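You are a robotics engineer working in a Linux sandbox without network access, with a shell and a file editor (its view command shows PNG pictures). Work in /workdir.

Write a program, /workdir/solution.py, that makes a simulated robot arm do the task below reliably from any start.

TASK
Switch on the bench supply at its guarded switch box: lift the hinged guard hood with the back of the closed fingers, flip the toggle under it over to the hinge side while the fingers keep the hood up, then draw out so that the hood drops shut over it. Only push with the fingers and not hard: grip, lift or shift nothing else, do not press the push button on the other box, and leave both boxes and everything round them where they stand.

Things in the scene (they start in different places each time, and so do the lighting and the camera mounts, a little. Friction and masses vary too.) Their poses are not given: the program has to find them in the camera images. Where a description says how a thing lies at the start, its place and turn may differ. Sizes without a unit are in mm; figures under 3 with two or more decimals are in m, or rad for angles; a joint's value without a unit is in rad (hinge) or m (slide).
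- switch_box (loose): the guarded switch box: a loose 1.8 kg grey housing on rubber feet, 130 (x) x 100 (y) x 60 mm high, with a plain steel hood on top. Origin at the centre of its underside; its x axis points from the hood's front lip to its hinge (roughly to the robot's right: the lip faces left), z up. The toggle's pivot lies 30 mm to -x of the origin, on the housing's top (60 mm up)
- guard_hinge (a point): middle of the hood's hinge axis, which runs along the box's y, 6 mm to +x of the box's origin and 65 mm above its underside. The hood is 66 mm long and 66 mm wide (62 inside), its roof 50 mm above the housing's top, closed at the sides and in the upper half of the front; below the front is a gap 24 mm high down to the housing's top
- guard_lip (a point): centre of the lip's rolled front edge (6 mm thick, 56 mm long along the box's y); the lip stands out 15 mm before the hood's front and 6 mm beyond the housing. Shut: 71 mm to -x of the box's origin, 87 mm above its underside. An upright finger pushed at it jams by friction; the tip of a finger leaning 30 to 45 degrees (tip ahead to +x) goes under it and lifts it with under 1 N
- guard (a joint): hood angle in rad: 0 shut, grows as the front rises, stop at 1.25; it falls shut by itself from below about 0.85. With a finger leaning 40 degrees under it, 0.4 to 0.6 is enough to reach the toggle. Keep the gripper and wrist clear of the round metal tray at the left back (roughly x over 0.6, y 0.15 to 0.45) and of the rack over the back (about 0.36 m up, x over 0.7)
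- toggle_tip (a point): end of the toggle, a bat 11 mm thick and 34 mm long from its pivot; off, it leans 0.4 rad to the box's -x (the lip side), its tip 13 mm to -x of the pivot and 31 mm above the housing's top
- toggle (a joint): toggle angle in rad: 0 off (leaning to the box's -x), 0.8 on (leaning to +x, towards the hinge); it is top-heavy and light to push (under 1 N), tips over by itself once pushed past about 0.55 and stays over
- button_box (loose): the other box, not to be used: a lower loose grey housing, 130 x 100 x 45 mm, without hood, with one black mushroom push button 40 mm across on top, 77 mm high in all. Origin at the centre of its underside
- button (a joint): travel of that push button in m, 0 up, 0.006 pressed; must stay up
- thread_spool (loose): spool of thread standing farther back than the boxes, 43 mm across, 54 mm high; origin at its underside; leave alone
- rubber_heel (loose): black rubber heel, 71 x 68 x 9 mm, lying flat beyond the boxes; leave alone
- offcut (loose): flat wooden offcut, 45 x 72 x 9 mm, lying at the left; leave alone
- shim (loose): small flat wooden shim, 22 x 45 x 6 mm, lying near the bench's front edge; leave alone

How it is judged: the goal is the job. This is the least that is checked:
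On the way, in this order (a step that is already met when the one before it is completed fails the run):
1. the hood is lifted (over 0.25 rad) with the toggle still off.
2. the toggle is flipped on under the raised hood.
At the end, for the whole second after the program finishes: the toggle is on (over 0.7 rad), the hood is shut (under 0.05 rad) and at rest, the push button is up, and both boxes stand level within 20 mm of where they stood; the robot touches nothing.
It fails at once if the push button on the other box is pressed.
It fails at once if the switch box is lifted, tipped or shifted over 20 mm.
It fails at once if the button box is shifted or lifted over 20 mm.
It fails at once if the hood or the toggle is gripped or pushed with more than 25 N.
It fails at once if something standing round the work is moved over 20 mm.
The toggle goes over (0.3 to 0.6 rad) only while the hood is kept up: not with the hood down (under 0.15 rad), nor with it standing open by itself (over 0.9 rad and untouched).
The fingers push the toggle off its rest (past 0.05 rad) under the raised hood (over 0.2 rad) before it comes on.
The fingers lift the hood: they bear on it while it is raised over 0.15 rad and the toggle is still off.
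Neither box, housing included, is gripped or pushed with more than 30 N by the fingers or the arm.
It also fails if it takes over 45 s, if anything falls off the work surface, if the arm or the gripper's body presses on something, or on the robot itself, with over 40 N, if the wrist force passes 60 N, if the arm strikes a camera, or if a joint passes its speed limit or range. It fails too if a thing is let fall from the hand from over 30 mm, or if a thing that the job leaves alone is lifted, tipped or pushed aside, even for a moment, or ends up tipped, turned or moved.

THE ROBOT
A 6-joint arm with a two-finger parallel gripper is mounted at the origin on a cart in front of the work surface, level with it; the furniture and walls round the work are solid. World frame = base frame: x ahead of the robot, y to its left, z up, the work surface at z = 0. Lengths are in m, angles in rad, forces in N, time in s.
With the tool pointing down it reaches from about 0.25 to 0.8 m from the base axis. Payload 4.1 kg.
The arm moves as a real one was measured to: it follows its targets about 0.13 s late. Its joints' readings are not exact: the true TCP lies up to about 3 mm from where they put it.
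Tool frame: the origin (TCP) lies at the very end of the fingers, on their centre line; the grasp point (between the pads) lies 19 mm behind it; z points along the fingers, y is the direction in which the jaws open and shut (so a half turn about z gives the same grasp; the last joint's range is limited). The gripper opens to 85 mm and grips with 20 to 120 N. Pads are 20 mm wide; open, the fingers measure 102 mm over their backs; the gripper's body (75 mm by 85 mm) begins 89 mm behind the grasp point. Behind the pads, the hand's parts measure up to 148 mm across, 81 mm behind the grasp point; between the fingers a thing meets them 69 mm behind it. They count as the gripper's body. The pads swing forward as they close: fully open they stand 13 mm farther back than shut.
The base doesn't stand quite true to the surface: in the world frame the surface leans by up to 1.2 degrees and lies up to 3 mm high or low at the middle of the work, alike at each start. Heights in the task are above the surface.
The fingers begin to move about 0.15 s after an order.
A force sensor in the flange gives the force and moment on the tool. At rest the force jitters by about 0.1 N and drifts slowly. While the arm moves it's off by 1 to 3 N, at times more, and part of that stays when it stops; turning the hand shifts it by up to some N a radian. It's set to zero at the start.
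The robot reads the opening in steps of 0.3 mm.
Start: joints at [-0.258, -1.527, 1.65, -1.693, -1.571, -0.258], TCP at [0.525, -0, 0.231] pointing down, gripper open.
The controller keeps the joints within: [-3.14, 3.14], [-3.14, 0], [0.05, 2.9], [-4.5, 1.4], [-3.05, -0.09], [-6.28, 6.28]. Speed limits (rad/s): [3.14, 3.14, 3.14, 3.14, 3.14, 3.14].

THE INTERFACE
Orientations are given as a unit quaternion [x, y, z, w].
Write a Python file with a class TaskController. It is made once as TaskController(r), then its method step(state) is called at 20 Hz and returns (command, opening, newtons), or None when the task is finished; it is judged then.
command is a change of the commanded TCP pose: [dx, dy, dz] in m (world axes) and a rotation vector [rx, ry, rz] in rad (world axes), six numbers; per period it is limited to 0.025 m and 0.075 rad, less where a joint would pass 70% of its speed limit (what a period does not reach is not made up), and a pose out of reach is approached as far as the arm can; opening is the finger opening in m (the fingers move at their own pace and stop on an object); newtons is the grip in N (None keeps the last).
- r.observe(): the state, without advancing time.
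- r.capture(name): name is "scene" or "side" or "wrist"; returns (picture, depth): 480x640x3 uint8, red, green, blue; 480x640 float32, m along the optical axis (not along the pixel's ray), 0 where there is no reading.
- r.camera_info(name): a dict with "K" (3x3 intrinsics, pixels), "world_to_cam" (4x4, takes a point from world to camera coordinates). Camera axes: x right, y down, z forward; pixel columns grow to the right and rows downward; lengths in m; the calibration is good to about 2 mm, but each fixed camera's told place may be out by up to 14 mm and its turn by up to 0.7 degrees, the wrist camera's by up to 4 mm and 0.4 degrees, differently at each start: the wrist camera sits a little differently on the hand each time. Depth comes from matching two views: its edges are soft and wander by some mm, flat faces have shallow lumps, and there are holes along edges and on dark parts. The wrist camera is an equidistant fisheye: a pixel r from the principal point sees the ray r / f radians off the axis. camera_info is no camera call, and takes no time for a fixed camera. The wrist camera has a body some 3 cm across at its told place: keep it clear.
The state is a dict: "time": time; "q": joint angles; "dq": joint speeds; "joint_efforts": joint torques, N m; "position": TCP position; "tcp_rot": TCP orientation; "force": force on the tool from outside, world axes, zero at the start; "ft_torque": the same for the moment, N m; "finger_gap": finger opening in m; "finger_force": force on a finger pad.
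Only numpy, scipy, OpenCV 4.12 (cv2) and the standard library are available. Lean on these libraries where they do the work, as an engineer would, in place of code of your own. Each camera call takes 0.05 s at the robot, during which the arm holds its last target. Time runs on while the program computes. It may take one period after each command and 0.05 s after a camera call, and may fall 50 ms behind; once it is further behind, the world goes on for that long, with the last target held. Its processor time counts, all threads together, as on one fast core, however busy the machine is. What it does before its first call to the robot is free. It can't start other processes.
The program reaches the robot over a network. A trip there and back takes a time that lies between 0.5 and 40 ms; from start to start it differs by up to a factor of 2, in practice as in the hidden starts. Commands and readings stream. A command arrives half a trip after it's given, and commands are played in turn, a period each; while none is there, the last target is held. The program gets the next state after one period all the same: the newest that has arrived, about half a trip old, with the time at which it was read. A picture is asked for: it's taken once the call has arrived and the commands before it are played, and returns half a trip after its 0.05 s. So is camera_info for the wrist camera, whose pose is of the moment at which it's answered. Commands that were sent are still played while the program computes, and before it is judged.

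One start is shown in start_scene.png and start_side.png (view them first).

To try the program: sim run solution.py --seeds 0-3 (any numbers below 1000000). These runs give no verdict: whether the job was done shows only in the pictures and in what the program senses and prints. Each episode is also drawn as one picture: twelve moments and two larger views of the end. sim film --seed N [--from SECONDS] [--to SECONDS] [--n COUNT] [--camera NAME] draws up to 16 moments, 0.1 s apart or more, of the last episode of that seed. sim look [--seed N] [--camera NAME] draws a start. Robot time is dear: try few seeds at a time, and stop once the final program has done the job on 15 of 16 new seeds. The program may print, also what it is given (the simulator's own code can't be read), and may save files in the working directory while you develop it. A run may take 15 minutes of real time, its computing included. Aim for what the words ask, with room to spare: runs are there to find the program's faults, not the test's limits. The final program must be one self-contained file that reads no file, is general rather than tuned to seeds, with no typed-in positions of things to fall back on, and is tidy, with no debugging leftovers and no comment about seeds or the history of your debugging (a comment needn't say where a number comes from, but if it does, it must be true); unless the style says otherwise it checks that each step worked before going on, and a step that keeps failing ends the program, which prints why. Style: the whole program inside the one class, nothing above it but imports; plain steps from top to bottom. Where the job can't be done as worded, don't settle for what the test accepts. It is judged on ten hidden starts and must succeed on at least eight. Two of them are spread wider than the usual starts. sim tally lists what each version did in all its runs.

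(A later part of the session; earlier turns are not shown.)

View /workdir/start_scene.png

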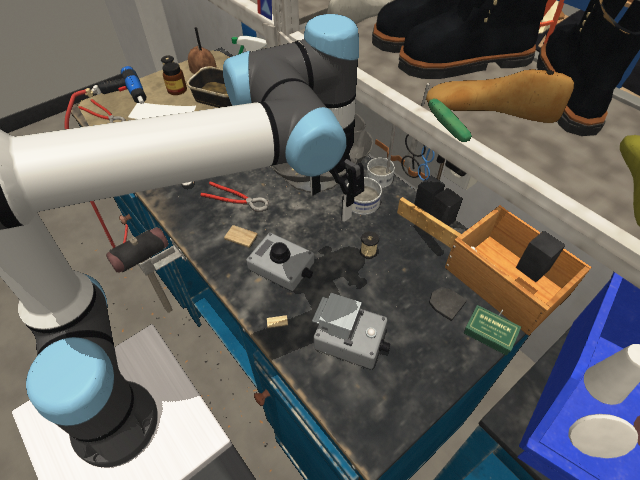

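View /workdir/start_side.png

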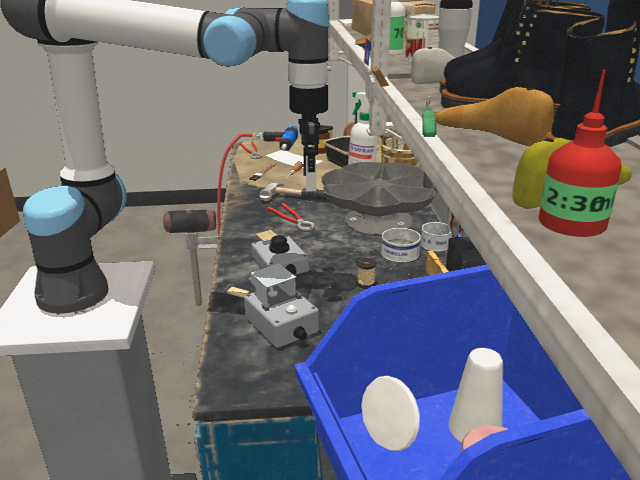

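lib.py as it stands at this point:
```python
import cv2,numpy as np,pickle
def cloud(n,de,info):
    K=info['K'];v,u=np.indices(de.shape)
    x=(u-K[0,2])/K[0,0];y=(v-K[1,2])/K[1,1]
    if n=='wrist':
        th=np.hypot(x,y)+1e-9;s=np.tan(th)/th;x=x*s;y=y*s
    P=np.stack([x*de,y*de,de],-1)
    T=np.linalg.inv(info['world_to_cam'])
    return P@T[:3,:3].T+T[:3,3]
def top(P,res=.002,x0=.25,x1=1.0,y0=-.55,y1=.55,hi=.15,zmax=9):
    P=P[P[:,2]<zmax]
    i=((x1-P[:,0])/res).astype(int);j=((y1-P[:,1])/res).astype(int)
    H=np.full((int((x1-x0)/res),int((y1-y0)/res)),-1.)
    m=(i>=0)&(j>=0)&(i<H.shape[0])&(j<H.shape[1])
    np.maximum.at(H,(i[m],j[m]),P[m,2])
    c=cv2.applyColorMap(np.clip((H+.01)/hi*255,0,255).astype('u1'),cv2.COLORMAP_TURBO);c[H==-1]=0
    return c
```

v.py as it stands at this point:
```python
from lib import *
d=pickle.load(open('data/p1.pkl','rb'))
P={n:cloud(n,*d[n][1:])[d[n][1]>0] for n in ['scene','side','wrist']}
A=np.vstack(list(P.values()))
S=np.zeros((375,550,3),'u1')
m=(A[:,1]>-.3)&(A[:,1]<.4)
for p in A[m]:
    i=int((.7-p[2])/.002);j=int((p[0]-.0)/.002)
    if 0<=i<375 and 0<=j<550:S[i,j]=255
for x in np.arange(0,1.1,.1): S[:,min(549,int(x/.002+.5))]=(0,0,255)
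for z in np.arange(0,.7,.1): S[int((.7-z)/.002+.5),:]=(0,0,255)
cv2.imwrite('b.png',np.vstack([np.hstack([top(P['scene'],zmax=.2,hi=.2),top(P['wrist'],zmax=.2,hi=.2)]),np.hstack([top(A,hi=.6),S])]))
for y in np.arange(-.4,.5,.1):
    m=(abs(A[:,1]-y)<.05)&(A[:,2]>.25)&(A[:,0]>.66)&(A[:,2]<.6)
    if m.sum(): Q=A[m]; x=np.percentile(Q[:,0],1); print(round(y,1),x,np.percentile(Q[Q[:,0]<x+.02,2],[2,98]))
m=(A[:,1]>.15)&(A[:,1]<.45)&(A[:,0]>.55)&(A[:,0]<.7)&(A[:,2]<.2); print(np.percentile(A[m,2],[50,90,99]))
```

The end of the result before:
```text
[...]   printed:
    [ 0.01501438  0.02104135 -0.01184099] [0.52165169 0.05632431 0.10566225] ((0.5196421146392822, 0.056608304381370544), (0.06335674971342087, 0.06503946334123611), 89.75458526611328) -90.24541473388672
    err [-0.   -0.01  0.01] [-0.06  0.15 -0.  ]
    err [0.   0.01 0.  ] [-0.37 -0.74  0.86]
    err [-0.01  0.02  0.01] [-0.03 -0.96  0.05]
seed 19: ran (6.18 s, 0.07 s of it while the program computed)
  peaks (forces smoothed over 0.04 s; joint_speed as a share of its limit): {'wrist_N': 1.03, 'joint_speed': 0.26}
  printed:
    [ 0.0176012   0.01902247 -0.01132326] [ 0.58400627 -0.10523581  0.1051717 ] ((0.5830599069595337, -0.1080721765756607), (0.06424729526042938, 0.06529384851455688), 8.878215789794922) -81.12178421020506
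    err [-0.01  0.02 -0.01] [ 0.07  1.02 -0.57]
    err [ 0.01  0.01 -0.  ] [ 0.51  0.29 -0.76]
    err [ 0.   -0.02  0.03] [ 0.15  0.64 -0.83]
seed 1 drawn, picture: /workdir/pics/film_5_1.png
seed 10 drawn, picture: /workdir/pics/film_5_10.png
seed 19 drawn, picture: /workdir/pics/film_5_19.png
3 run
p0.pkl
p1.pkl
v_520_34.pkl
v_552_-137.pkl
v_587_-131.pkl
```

```bash
cd /workdir; cat > v.py <<'E'
from lib import *
import glob
rows=[]
for f in sorted(glob.glob('data/v_*')):
    L=pickle.load(open(f,'rb'))
    r=[]
    for e in L:
        if e[0] in('top','lean2'):
            r.append(e[1][...,::-1])
        if e[0]=='lean2':
            de=e[2];c=cv2.applyColorMap(np.clip((de-.12)/.25*255,0,255).astype('u1'),cv2.COLORMAP_TURBO); c[de==0]=0;r.append(c)
    rows.append(np.hstack(r))
cv2.imwrite('a.png',np.vstack(rows))
E
python3 v.py
```

View /workdir/a.png

View /workdir/pics/film_5_19.png

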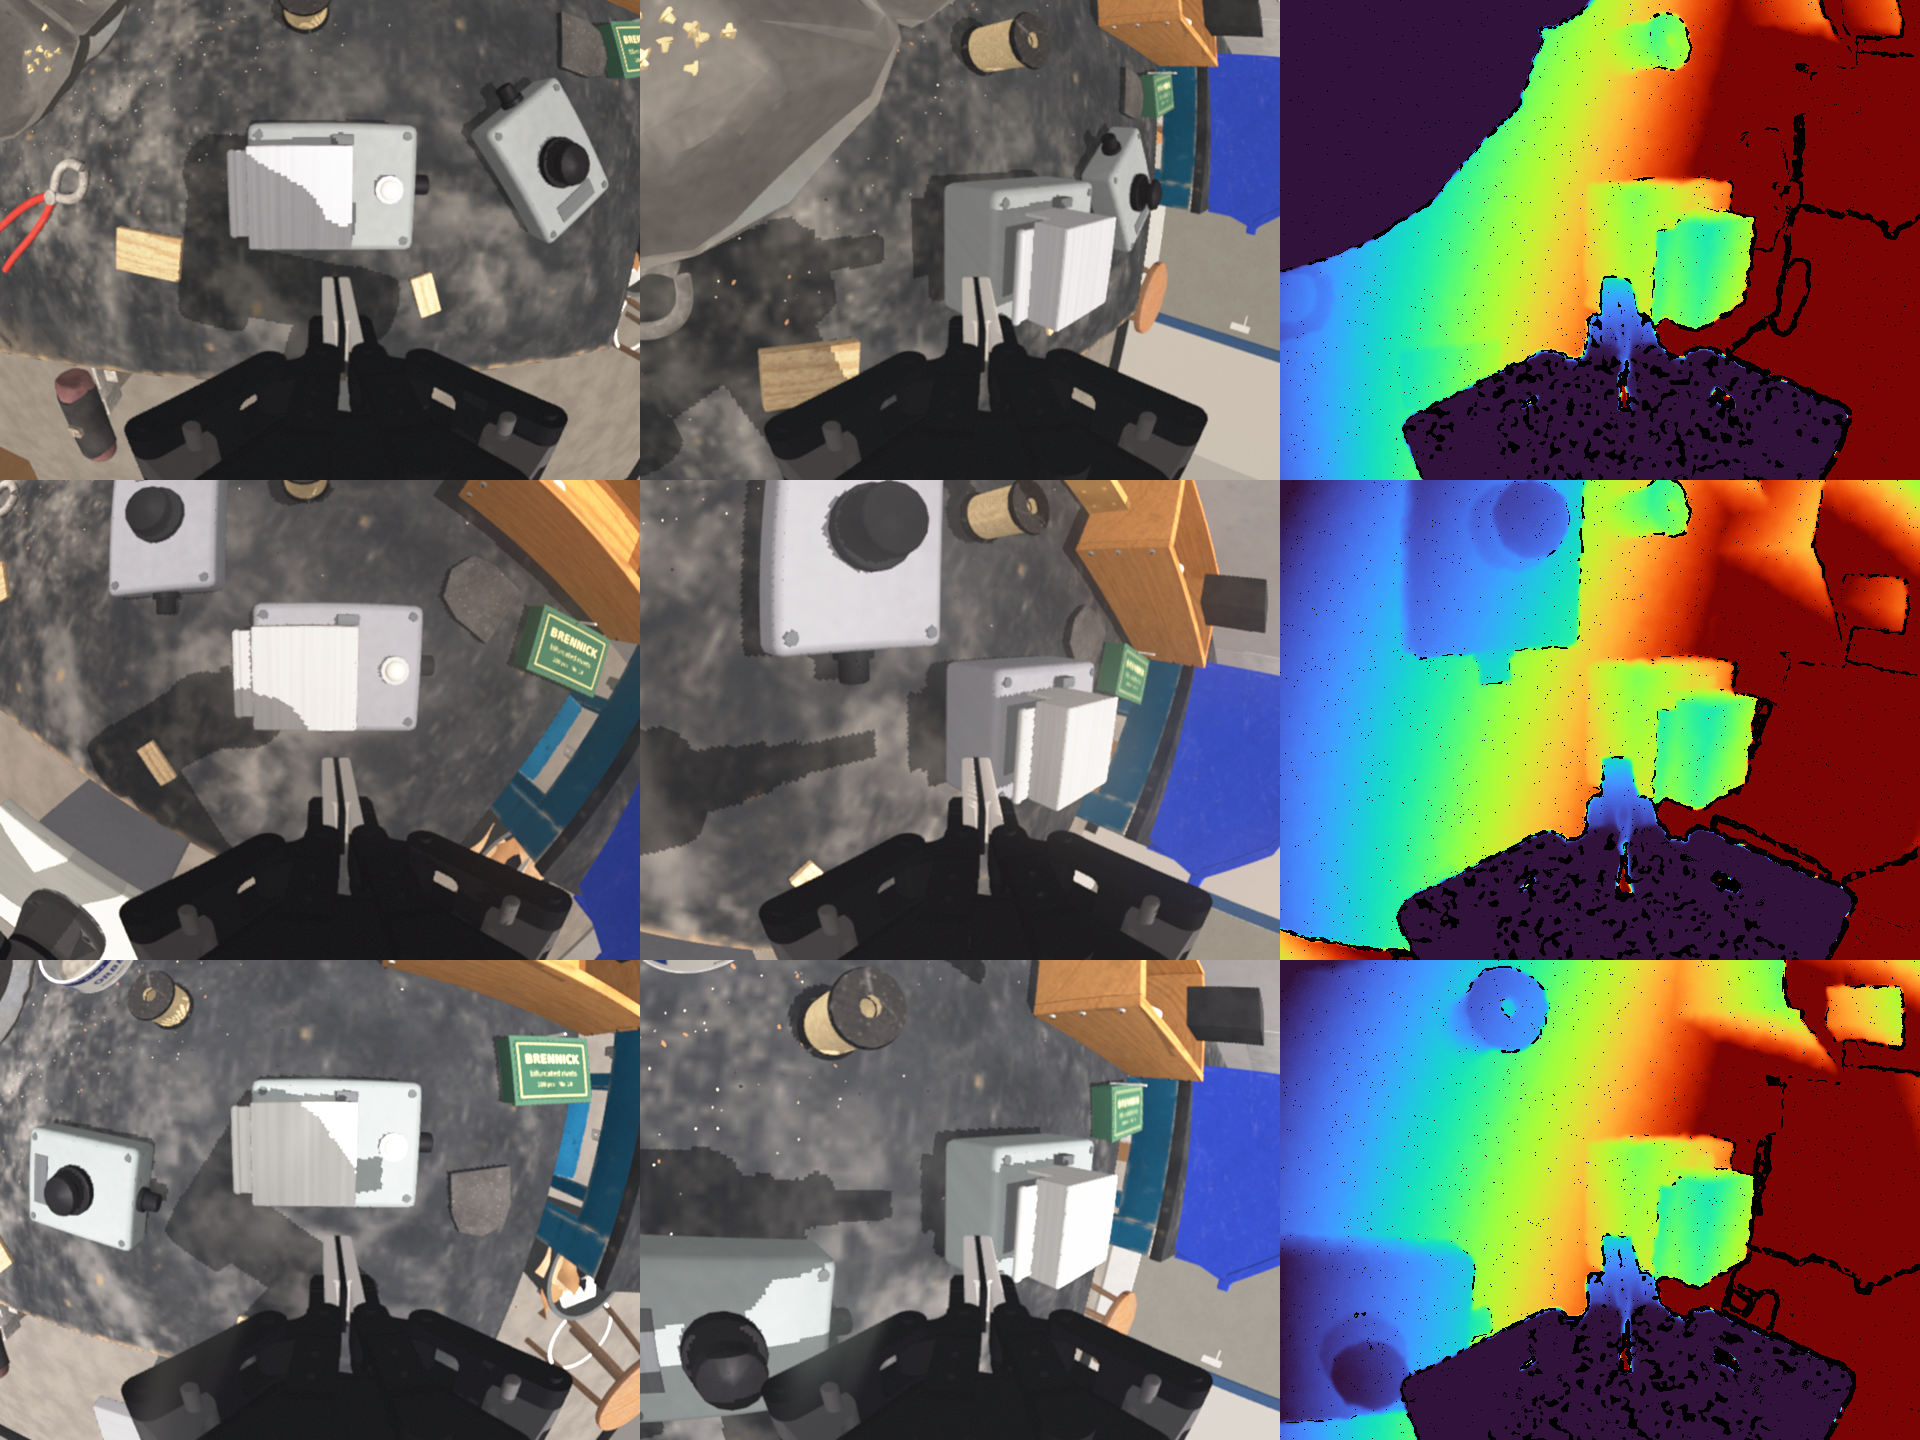

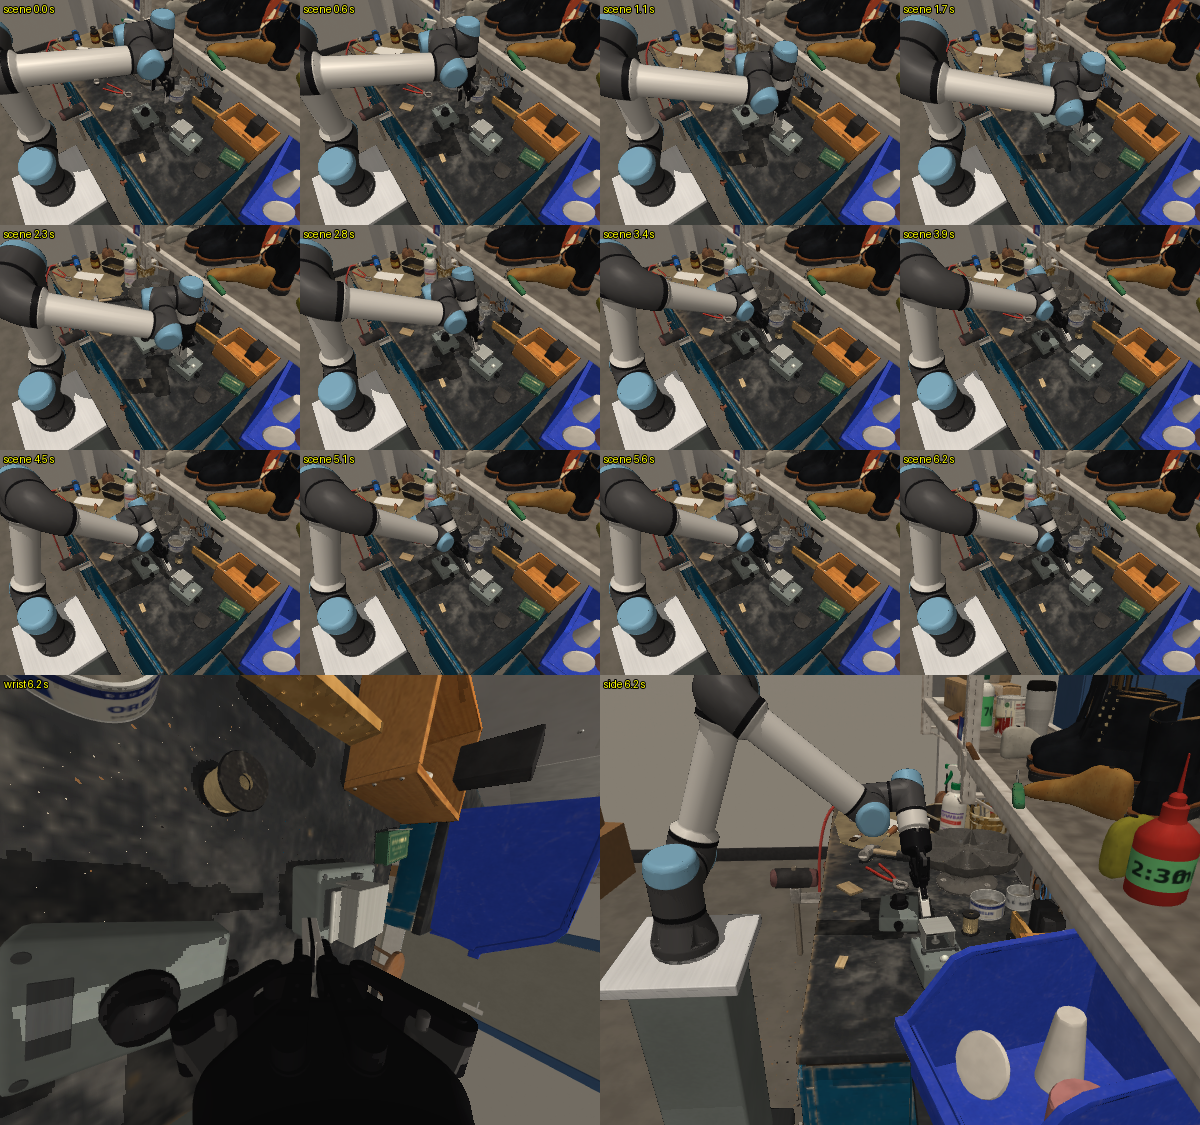

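```bash
cd /workdir; cat > v.py <<'E'
from lib import *
import glob
from scipy.spatial.transform import Rotation as Rot
def plot(a,b,al,bl,s,col=None):
    W=int((al[1]-al[0])*s);H=int((bl[1]-bl[0])*s)
    I=np.zeros((H,W,3),'u1')
    for x in np.arange(al[0],al[1],10): I[:,int((x-al[0])*s)]=(0,0,160) if x==0 else 50
    for x in np.arange(bl[0]+10,bl[1]+1,10): I[int((bl[1]-x)*s)]=(0,0,160) if x==0 else 50
    j=((a-al[0])*s).astype(int);i=((bl[1]-b)*s).astype(int);m=(i>=0)&(j>=0)&(i<H)&(j<W)
    I[i[m],j[m]]=255 if col is None else col[m]
    return I
if __name__=='__main__':
  rows=[]
  for f in sorted(glob.glob('data/v_*')):
    L={e[0]:e for e in pickle.load(open(f,'rb'))}
    _,o,a=L['box'];B=Rot.from_euler('z',a)
    Q=[];C=[]
    for t,c in(('top',(0,255,0)),('lean',(255,100,0)),('lean2',(0,200,255))):
        _,im,de,info,st=L[t];P=cloud('wrist',de,info)[de>0]
        q=B.inv().apply(P-o)*1e3;q=q[(abs(q[:,1])<25)];Q.append(q);C.append(np.tile(c,(len(q),1)))
    Q=np.vstack(Q);C=np.vstack(C)
    _,im,de,info,st=L['top'];P=cloud('wrist',de,info)[de>0]
    T=Rot.from_quat(st['tcp_rot']).inv().apply(P-st['position'])*1e3
    m=(abs(T[:,0])<45);m2=abs(T[:,1])<8
    rows.append(np.hstack([plot(Q[:,0],Q[:,2],(-100,80),(-10,130),3.5,C),plot(T[m,1],-T[m,2],(-80,80),(-10,130),3.5),plot(T[m2,0],-T[m2,2],(-30,50),(-10,130),3.5)]))
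  cv2.imwrite('a.png',np.vstack(rows))
E
python3 v.py
```

View /workdir/a.png

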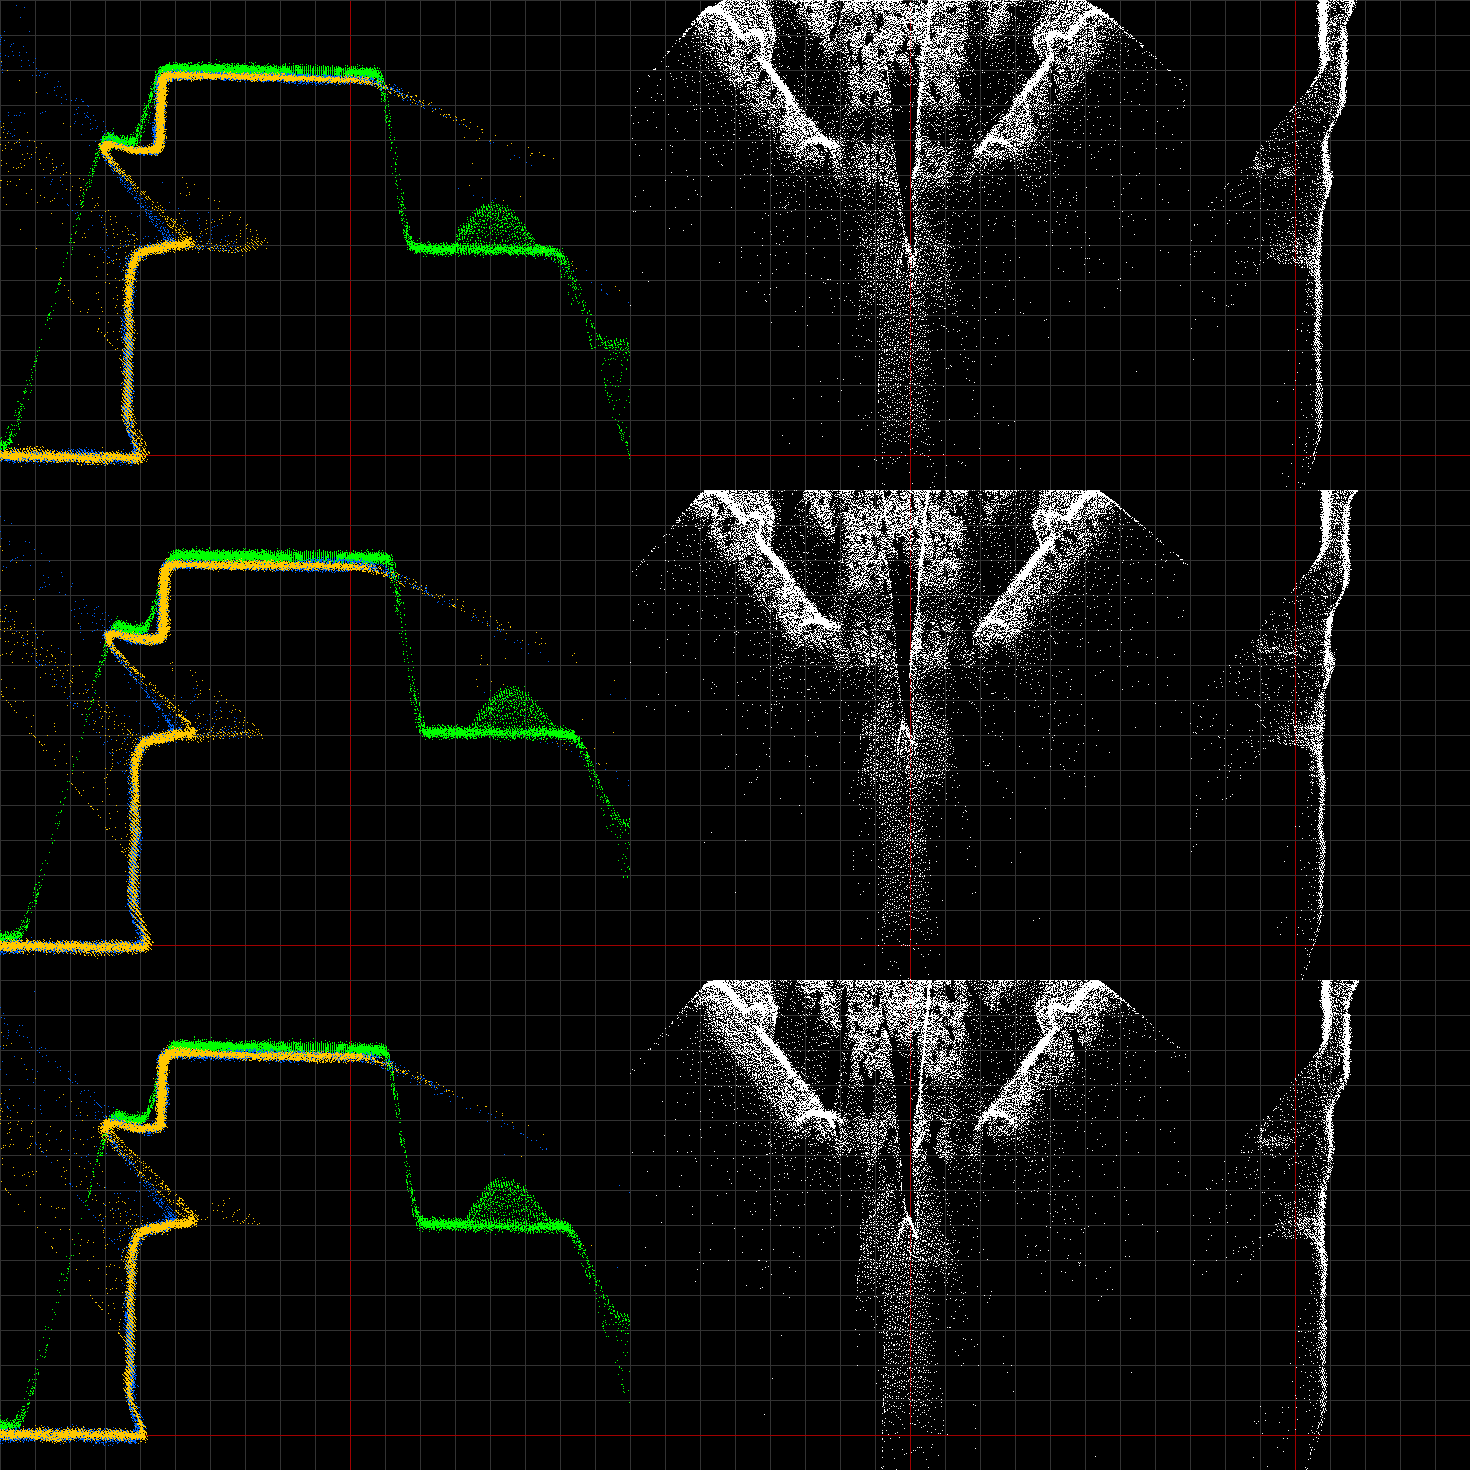

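```bash
cd /workdir; cat > v2.py <<'E'
from lib import *
import glob
from scipy.spatial.transform import Rotation as Rot
cr=[]
for f in sorted(glob.glob('data/v_*')):
    L={e[0]:e for e in pickle.load(open(f,'rb'))}
    for t in ['top','top2','lean','lean2']:
        _,im,de,info,st=L[t];P=cloud('wrist',de,info)[de>0]
        R=Rot.from_quat(st['tcp_rot'])
        T=R.inv().apply(P-st['position'])*1e3
        C=R.inv().apply(np.linalg.inv(info['world_to_cam'])[:3,3]-st['position'])*1e3
        m=(abs(T[:,0]-7)<9)&(abs(T[:,1])<16)&(T[:,2]>-32)&(T[:,2]<-10)
        y=np.mean(np.percentile(T[m,1],[5,95])); x=np.median(T[m&(abs(T[:,1]-y)<5),0])
        m=(abs(T[:,0]-x)<8)&(abs(T[:,1]-y)<5)&(T[:,2]>-32)&(T[:,2]<15)
        Q=T[m]; z=C[2]+(Q[:,2]-C[2])*(x-C[0])/(Q[:,0]-C[0])
        print(f,t,C.round(1),'x %.2f y %.2f z %.2f'%(x,y,np.percentile(z,99)),st['finger_gap'])
        if t=='top':
            c=cv2.applyColorMap(np.clip((de-.15)/.1*255,0,255).astype('u1'),cv2.COLORMAP_TURBO)
            cr.append(cv2.resize(np.vstack([im[260:340,295:385,::-1],c[260:340,295:385]]),None,fx=5,fy=5,interpolation=0))
cv2.imwrite('a.png',np.hstack(cr))
E
python3 v2.py
```

View /workdir/a.png

```text
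data/v_520_34.pkl top [  77.5  -10.2 -188.2] x 6.73 y -1.90 z -2.24 0.0
data/v_520_34.pkl top2 [  77.5  -10.2 -188.2] x 6.98 y -1.71 z -4.38 0.0
data/v_520_34.pkl lean [  77.5  -10.2 -188.2] x 7.12 y -1.49 z -3.28 0.0
data/v_520_34.pkl lean2 [  77.5  -10.2 -188.2] x 6.91 y -1.56 z -1.19 0.0
data/v_552_-137.pkl top [  77.5  -10.2 -188.2] x 7.65 y -1.55 z -4.66 0.0
data/v_552_-137.pkl top2 [  77.5  -10.2 -188.2] x 7.72 y -1.50 z -4.82 0.0
data/v_552_-137.pkl lean [  77.5  -10.2 -188.2] x 7.31 y -1.49 z -2.29 0.0
data/v_552_-137.pkl lean2 [  77.5  -10.2 -188.2] x 7.55 y -1.31 z -2.87 0.0
data/v_587_-131.pkl top [  77.5  -10.2 -188.2] x 8.10 y -0.73 z -3.22 0.0
data/v_587_-131.pkl top2 [  77.5  -10.2 -188.2] x 8.18 y -0.87 z -4.53 0.0
data/v_587_-131.pkl lean [  77.5  -10.2 -188.2] x 7.96 y -0.78 z -2.48 0.0
data/v_587_-131.pkl lean2 [  77.5  -10.3 -188.2] x 8.29 y -0.77 z -3.33 0.0
```

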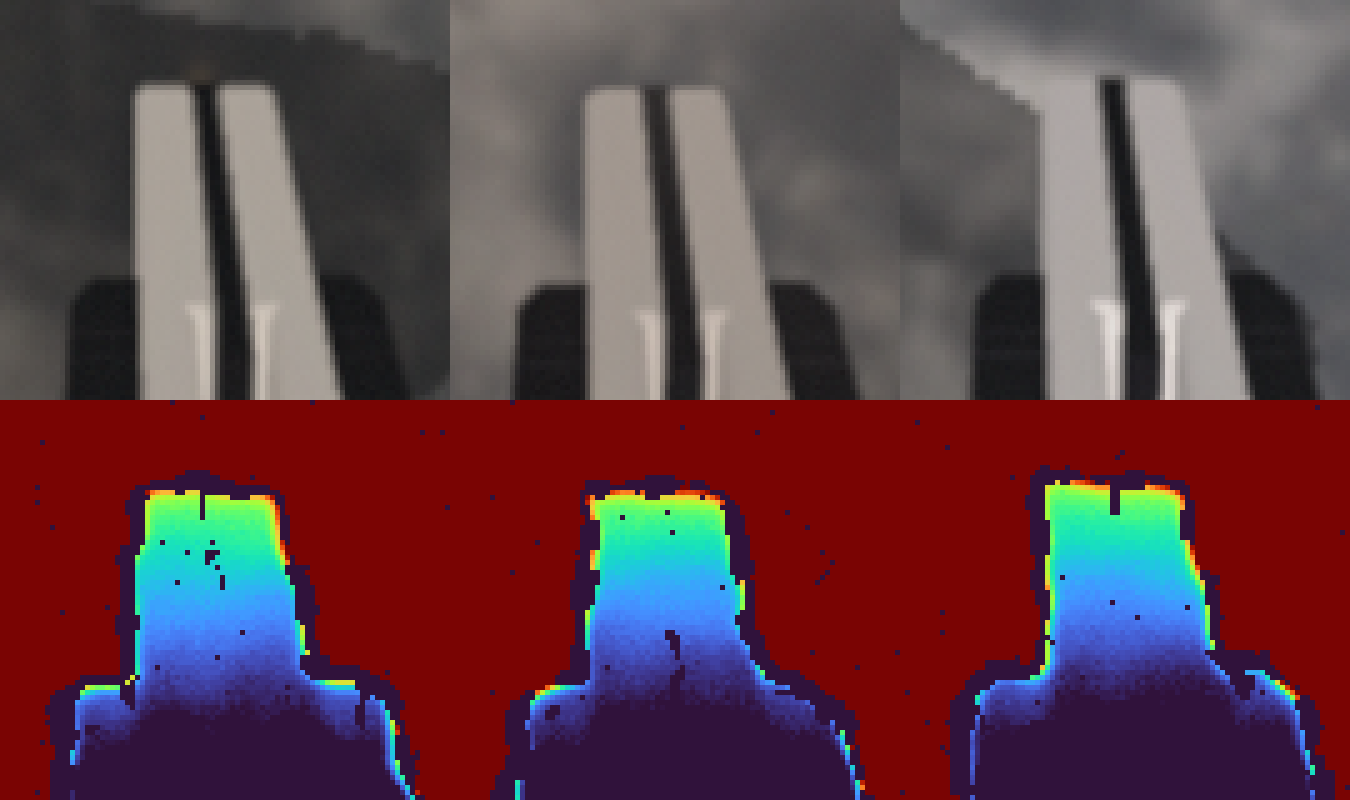

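```bash
cd /workdir; cat > solution.py <<'E'
import cv2
import numpy as np
from scipy.optimize import least_squares
from scipy.spatial import cKDTree
from scipy.spatial.transform import Rotation


class TaskController:
    """Switches on the guarded switch box with the closed, leaning fingers.

    Units are m, rad, N and s. The box frame has x from lip to hinge and z up.
    Waypoints at the box are (x, z, lean): the place in the box frame of the
    fingertips' leading edge, and how far the fingers lean from upright.
    """

    PERIOD = 0.05
    GRIP = 20.0
    FORCE_LIMIT = 7.0
    FINGER_HALF = 0.008

    # The switch box, in its own frame.
    HOUSING_FRONT, HOUSING_TOP = -0.065, 0.060
    HOOD_FRONT, ROOF_TOP, ROOF_SIZE = -0.056, 0.110, 0.066
    HINGE = np.array([0.006, 0.065])
    PIVOT = np.array([-0.030, 0.060])

    # The fingers enter leaning far, then straighten to hold the hood higher.
    ENTRY_LEAN, WORK_LEAN = np.radians(40), np.radians(30)
    ABOVE = (-0.100, 0.155, ENTRY_LEAN)
    LOOK = (-0.093, 0.100, ENTRY_LEAN)
    UNDER_LIP = (-0.074, 0.077, ENTRY_LEAN)
    LIP_RAISED = (-0.060, 0.080, ENTRY_LEAN)
    HOOD_RAISED = (-0.050, 0.082, WORK_LEAN)
    FLIPPED = (-0.0295, 0.084, WORK_LEAN)
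    PEEK = (-0.041, 0.102, WORK_LEAN)

    # The rack's front edge, and spheres (x, y, z, radius) round the hand in the tool frame.
    RACK_X = 0.70
    HAND = np.array([
        [0, 0, -0.065, 0.022], [0, 0.028, -0.105, 0.020], [0, -0.028, -0.105, 0.020],
        [0, 0.045, -0.132, 0.022], [0, -0.045, -0.132, 0.022], [0, 0, -0.145, 0.045],
        [0, 0, -0.200, 0.045], [0, 0, -0.255, 0.048], [0, 0, -0.310, 0.062],
        [0.078, -0.010, -0.188, 0.028]])

    def __init__(self, r):
        self.robot = r
        K = r.camera_info("wrist")["K"]
        v, u = np.indices((480, 640))
        xy = np.dstack([(u - K[0, 2]) / K[0, 0], (v - K[1, 2]) / K[1, 1]])
        angle = np.maximum(np.linalg.norm(xy, axis=2, keepdims=True), 1e-9)
        self.rays = np.dstack([xy * np.tan(angle) / angle, np.ones(u.shape)])
        self.camera_shift = 0.0
        self.steps = self.run()

    def step(self, state):
        self.state = state
        try:
            return next(self.steps), 0.0, self.GRIP
        except StopIteration:
            print("Done: the toggle is on and the hood is shut.")
        except RuntimeError as reason:
            print("Stopped:", reason)
        return None

    # ---------------------------------------------------------------- the job

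    def run(self):
        self.position = np.array(self.state["position"])
        self.rotation = Rotation.from_quat(self.state["tcp_rot"])
        home, down = self.position, self.rotation

        # 1. Close the fingers and find the hood's roof on the bench.
        for offset in ([-0.07, -0.12, 0], [-0.07, -0.25, 0], [-0.07, 0.05, 0]):
            yield from self.travel(home + offset, down)
            bench = self.cloud()
            self.fit_bench(bench)
            roof = self.find_roof(bench)
            if roof is not None:
                break
        else:
            raise RuntimeError("the switch box was not found")
        if self.state["finger_gap"] > 0.003:
            raise RuntimeError("the fingers did not close")

        # 2. Measure the box from above.
        above = roof[0] + [-0.06, 0, 0.055]
        above[0] = min(above[0], self.RACK_X - 0.135)
        yield from self.travel(above, down)
        if not any(self.locate_box(self.cloud()) for _ in range(3)):
            raise RuntimeError("the switch box was not recognised from above")

        # 3. Lean the hand in front of the lip and measure the box against the fingertips.
        self.choose_tilt(bench)
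        yield from self.travel(*self.pose(self.ABOVE))
        yield from self.travel(*self.pose(self.LOOK))
        self.calibrate_camera()
        if not any(self.refine_box(self.cloud()) for _ in range(3)):
            raise RuntimeError("the front of the switch box was not recognised")
        yield from self.travel(*self.pose(self.LOOK))
        yield from self.experiment()

    # ----------------------------------------------------------------- motion

    def pose(self, waypoint):
        """The TCP pose for a waypoint, with the back of a finger towards the lip."""
        x, z, lean = waypoint
        lean_turn = Rotation.from_euler("y", -lean)
        upright = Rotation.from_matrix([[0, 1, 0], [1, 0, 0], [0, 0, -1]])
        tcp = np.array([x, 0, z]) - lean_turn.apply([self.FINGER_HALF, 0, 0])
        return (self.box_origin + self.box_turn.apply(tcp),
                self.box_turn * lean_turn * upright * Rotation.from_euler("y", self.tilt))

    def choose_tilt(self, bench):
        """Tilt the hand towards the robot no more than is needed to clear rack and clutter."""
        height = self.height(bench)
        from_box = np.linalg.norm(bench[:, :2] - self.box_origin[:2], axis=1)
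        clutter = cKDTree(bench[(height > 0.03) & (height < 0.16) & (from_box > 0.09)][::3])
        clearances = {}
        for self.tilt in np.radians([0, 5, 10, 15, 20]):
            gaps = []
            for waypoint in (self.ABOVE, self.LOOK, self.UNDER_LIP, self.FLIPPED):
                position, rotation = self.pose(waypoint)
                centres = position + rotation.apply(self.HAND[:, :3])
                # The tenth nearest point is used, so that stray depth readings do not count.
                distance = clutter.query(centres, k=[10])[0][:, 0]
                gaps.append(np.minimum(distance, self.RACK_X - centres[:, 0]) - self.HAND[:, 3])
            clearances[self.tilt] = min(np.min(gaps), 0.02)
        self.tilt = max(clearances, key=clearances.get)
        if clearances[self.tilt] < 0:
            raise RuntimeError("there is no room for the hand in front of the lip")

    def move(self, position, rotation, speed, turn_speed, force_limit):
        """Move in a straight line and settle. Returns False if a force stopped the move."""
        change = np.r_[position - self.position, (rotation * self.rotation.inv()).as_rotvec()]
        duration = max(np.linalg.norm(change[:3]) / speed,
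                       np.linalg.norm(change[3:]) / turn_speed, 0.2)
        phase = np.linspace(0, np.pi, int(duration / self.PERIOD) + 2)
        rest_force = np.array(self.state["force"])
        for share in np.r_[np.diff(1 - np.cos(phase)) / 2, np.zeros(7)]:
            if np.linalg.norm(self.state["force"] - rest_force) > force_limit:
                return False
            command = share * change
            self.position = self.position + command[:3]
            self.rotation = Rotation.from_rotvec(command[3:]) * self.rotation
            yield command
        return True

    def travel(self, position, rotation):
        """Move through free space and check that the arm arrived."""
        if not (yield from self.move(position, rotation, 0.10, 0.45, 20.0)):
            raise RuntimeError("the hand met something on its way")
        if np.linalg.norm(self.state["position"] - position) > 0.004:
            raise RuntimeError("the arm did not reach its target")

    def push(self, waypoint, speed):
        """Move gently at the box. Returns False if the fingers met a hard resistance."""
        return (yield from self.move(*self.pose(waypoint), speed, 0.2, self.FORCE_LIMIT))

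    # ------------------------------------------------------------- perception

    def cloud(self):
        """World points seen by the wrist camera; the arm must be at rest."""
        depth = self.robot.capture("wrist")[1]
        to_world = np.linalg.inv(self.robot.camera_info("wrist")["world_to_cam"])
        seen = (depth > 0) & (depth < 0.7)
        points = (self.rays[seen] * depth[seen, None]) @ to_world[:3, :3].T + to_world[:3, 3]
        return points + self.rotation.apply([0, self.camera_shift, 0])

    def in_box(self, points):
        return (points - self.box_origin) @ self.box_turn.as_matrix()

    @staticmethod
    def within(points, low, high):
        return points[np.all((points > low) & (points < high), axis=1)]

    def fit_bench(self, points):
        low = points[np.abs(points[:, 2]) < 0.02][::40]
        self.plane = least_squares(lambda c: low[:, :2] @ c[:2] + c[2] - low[:, 2], np.zeros(3),
                                   loss="cauchy", f_scale=0.002).x

    def height(self, points):
        return points[:, 2] - points[:, :2] @ self.plane[:2] - self.plane[2]

    def find_roof(self, points):
        """The centre and edge direction of the flat square at roof height, or None."""
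        cell = 0.003
        points = points[np.abs(self.height(points) - self.ROOF_TOP) < 0.006]
        if len(points) < 200:
            return None
        rows, columns = ((points[:, :2] - points[:, :2].min(axis=0)) / cell).astype(int).T + 3
        grid = np.zeros((rows.max() + 4, columns.max() + 4), np.uint8)
        grid[rows, columns] = 1
        grid = cv2.morphologyEx(grid, cv2.MORPH_CLOSE, np.ones((2, 2), np.uint8))
        grid = cv2.morphologyEx(grid, cv2.MORPH_OPEN, np.ones((3, 3), np.uint8))
        count, labels, stats, _ = cv2.connectedComponentsWithStats(grid)
        best, best_fill = None, 0.65
        for label in range(1, count):
            patch = points[labels[rows, columns] == label]
            if len(patch) < 200:
                continue
            centre, size, degrees = cv2.minAreaRect(patch[:, :2].astype(np.float32))
            fill = stats[label, cv2.CC_STAT_AREA] * cell ** 2 / max(size[0] * size[1], 1e-6)
            if np.allclose(size, self.ROOF_SIZE, atol=0.013) and fill > best_fill:
                best, best_fill = (np.r_[centre, np.median(patch[:, 2])], np.radians(degrees)), fill
        return best

    def locate_box(self, points):
        """Set the box frame from the roof and the stretch of housing behind the hinge."""
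        roof = self.find_roof(points)
        if roof is None:
            return False
        centre, yaw = roof
        level = Rotation.align_vectors([np.r_[-self.plane[:2], 1]], [[0, 0, 1]])[0]
        near = self.within(points, centre - 0.12, centre + 0.12)
        frames = []
        for quarter in range(4):
            self.box_turn = level * Rotation.from_euler("z", yaw + quarter * np.pi / 2)
            self.box_origin = centre - self.box_turn.apply(
                [self.HOOD_FRONT + self.ROOF_SIZE / 2, 0, self.ROOF_TOP])
            housing = self.within(self.in_box(near), [0.035, -0.045, self.HOUSING_TOP - 0.005],
                                  [0.060, 0.045, self.HOUSING_TOP + 0.005])
            frames.append((len(housing), self.box_origin, self.box_turn))
        count, self.box_origin, self.box_turn = max(frames, key=lambda frame: frame[0])
        return count > 500

    def calibrate_camera(self):
        """Take out the camera's offset across the closed fingers, which lie on the tool axis."""
        points = (self.cloud() - self.position) @ self.rotation.as_matrix()
        fingers = self.within(points, [-0.002, -0.016, -0.032], [0.016, 0.016, -0.010])
        if len(fingers) < 100:
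            raise RuntimeError("the wrist camera does not see the fingertips")
        self.camera_shift -= np.percentile(fingers[:, 1], [5, 95]).mean()

    def refine_box(self, points):
        """Correct the box frame from its front faces and roof."""
        points = self.within(points, self.box_origin - 0.15, self.box_origin + 0.15)
        for margin in (0.008, 0.004):
            local = self.in_box(points)
            front = self.within(local, [self.HOUSING_FRONT - margin, -0.040, 0.018],
                                [self.HOUSING_FRONT + margin, 0.040, 0.048])
            roof = self.within(local, [-0.045, -0.045, self.ROOF_TOP - margin],
                               [-0.015, 0.045, self.ROOF_TOP + margin])
            if min(len(front), len(roof)) < 300:
                return False
            slope, x = least_squares(lambda c: c[0] * front[:, 1] + c[1] - front[:, 0],
                                     [0, self.HOUSING_FRONT], loss="soft_l1", f_scale=0.001).x
            shift = [x - self.HOUSING_FRONT, np.percentile(roof[:, 1], [3, 97]).mean(),
                     np.median(roof[:, 2]) - self.ROOF_TOP]
            turn = Rotation.from_euler("z", -np.arctan(slope))
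            anchor = np.array([self.HOUSING_FRONT, 0, 0])
            self.box_origin = self.box_origin + self.box_turn.apply(
                shift + anchor - turn.apply(anchor))
            self.box_turn = self.box_turn * turn
        return True
E
cat > exp.txt <<'E'

import pickle
Base=TaskController
class TaskController(Base):
    def __init__(s,r):
        super().__init__(r); s.log=[]; s.tr=[]
    def step(s,st):
        if hasattr(s,'box_origin'): s.tr.append(np.r_[st['time'],s.in_box(st['position'])*1e3,s.box_turn.inv().apply(st['force'])])
        out=super().step(st)
        if out is None and hasattr(s,'box_origin'): pickle.dump((s.log,s.tr),open(f'data/e_{s.box_origin[0]*1e3:.0f}_{s.box_origin[1]*1e3:.0f}.pkl','wb'))
        return out
    def refine_box(s,p):
        o,R=s.box_origin,s.box_turn; ok=super().refine_box(p)
        print('refine',ok,s.box_origin.round(3),'yaw',s.box_turn.as_euler('xyz',True).round(1),'d',(R.inv().apply(s.box_origin-o)*1e3).round(1),(R.inv()*s.box_turn).as_rotvec(True).round(1),'shift',round(s.camera_shift*1e3,2),'tilt',np.degrees(s.tilt))
        return ok
    def snap(s,tag):
        im=s.robot.capture('wrist')[0]; P=s.in_box(s.cloud()); P=s.within(P,-.15,.15)
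        s.log.append((tag,im,P.astype('f4'),s.in_box(s.position))); print(tag,round(s.state['time'],1),s.box_turn.inv().apply(s.state['force']).round(2))
    def experiment(s):
        s.snap('look')
        for n in ['UNDER_LIP','LIP_RAISED','HOOD_RAISED']:
            ok=yield from s.push(getattr(s,n),.02); s.snap(n+str(ok))
        yield from s.push((-.047,.098,s.WORK_LEAN),.02); s.snap('peekoff')
        yield from s.push(s.HOOD_RAISED,.02)
        for x in [-.036,-.034,-.032,-.030,-.028]:
            ok=yield from s.push((x,.084,s.WORK_LEAN),.01); s.snap(f'{x}{ok}')
            if not ok: break
        yield from s.push(s.PEEK,.02); s.snap('peek')
        for n in ['HOOD_RAISED','LIP_RAISED','UNDER_LIP','LOOK']:
            ok=yield from s.push(getattr(s,n),.02)
        s.snap('end')
E
cat solution.py exp.txt > dev.py; sim run dev.py --seeds 11
```

```text
seed 11: ran (19.7 s, 0.06 s of it while the program computed)
  peaks (forces smoothed over 0.04 s; joint_speed as a share of its limit): {'wrist_N': 9.52, 'joint_speed': 0.22}
  printed:
    refine True [ 0.586  0.015 -0.006] yaw [   0.4    1.  -108.1] d [ 0.5 -0.1 -1.5] [-0.  -0.   0.3] shift -2.56 tilt 20.0
    look 8.1 [-1.75 -1.49  0.53]
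    UNDER_LIPFalse 9.7 [-2.11 -3.39  8.79]
    LIP_RAISEDFalse 10.2 [-1.99 -1.34  1.03]
    HOOD_RAISEDFalse 10.8 [-10.35  -1.84   1.61]
    peekoff 11.5 [-3.2  -1.13  0.25]
    -0.036False 13.8 [-8.35 -2.98  5.09]
    peek 14.4 [-2.48 -1.82  0.45]
    end 18.2 [-1.58 -1.81 -0.48]
    Done: the toggle is on and the hood is shut.
seed 11 drawn, picture: /workdir/pics/film_6_11.png
1 run
```

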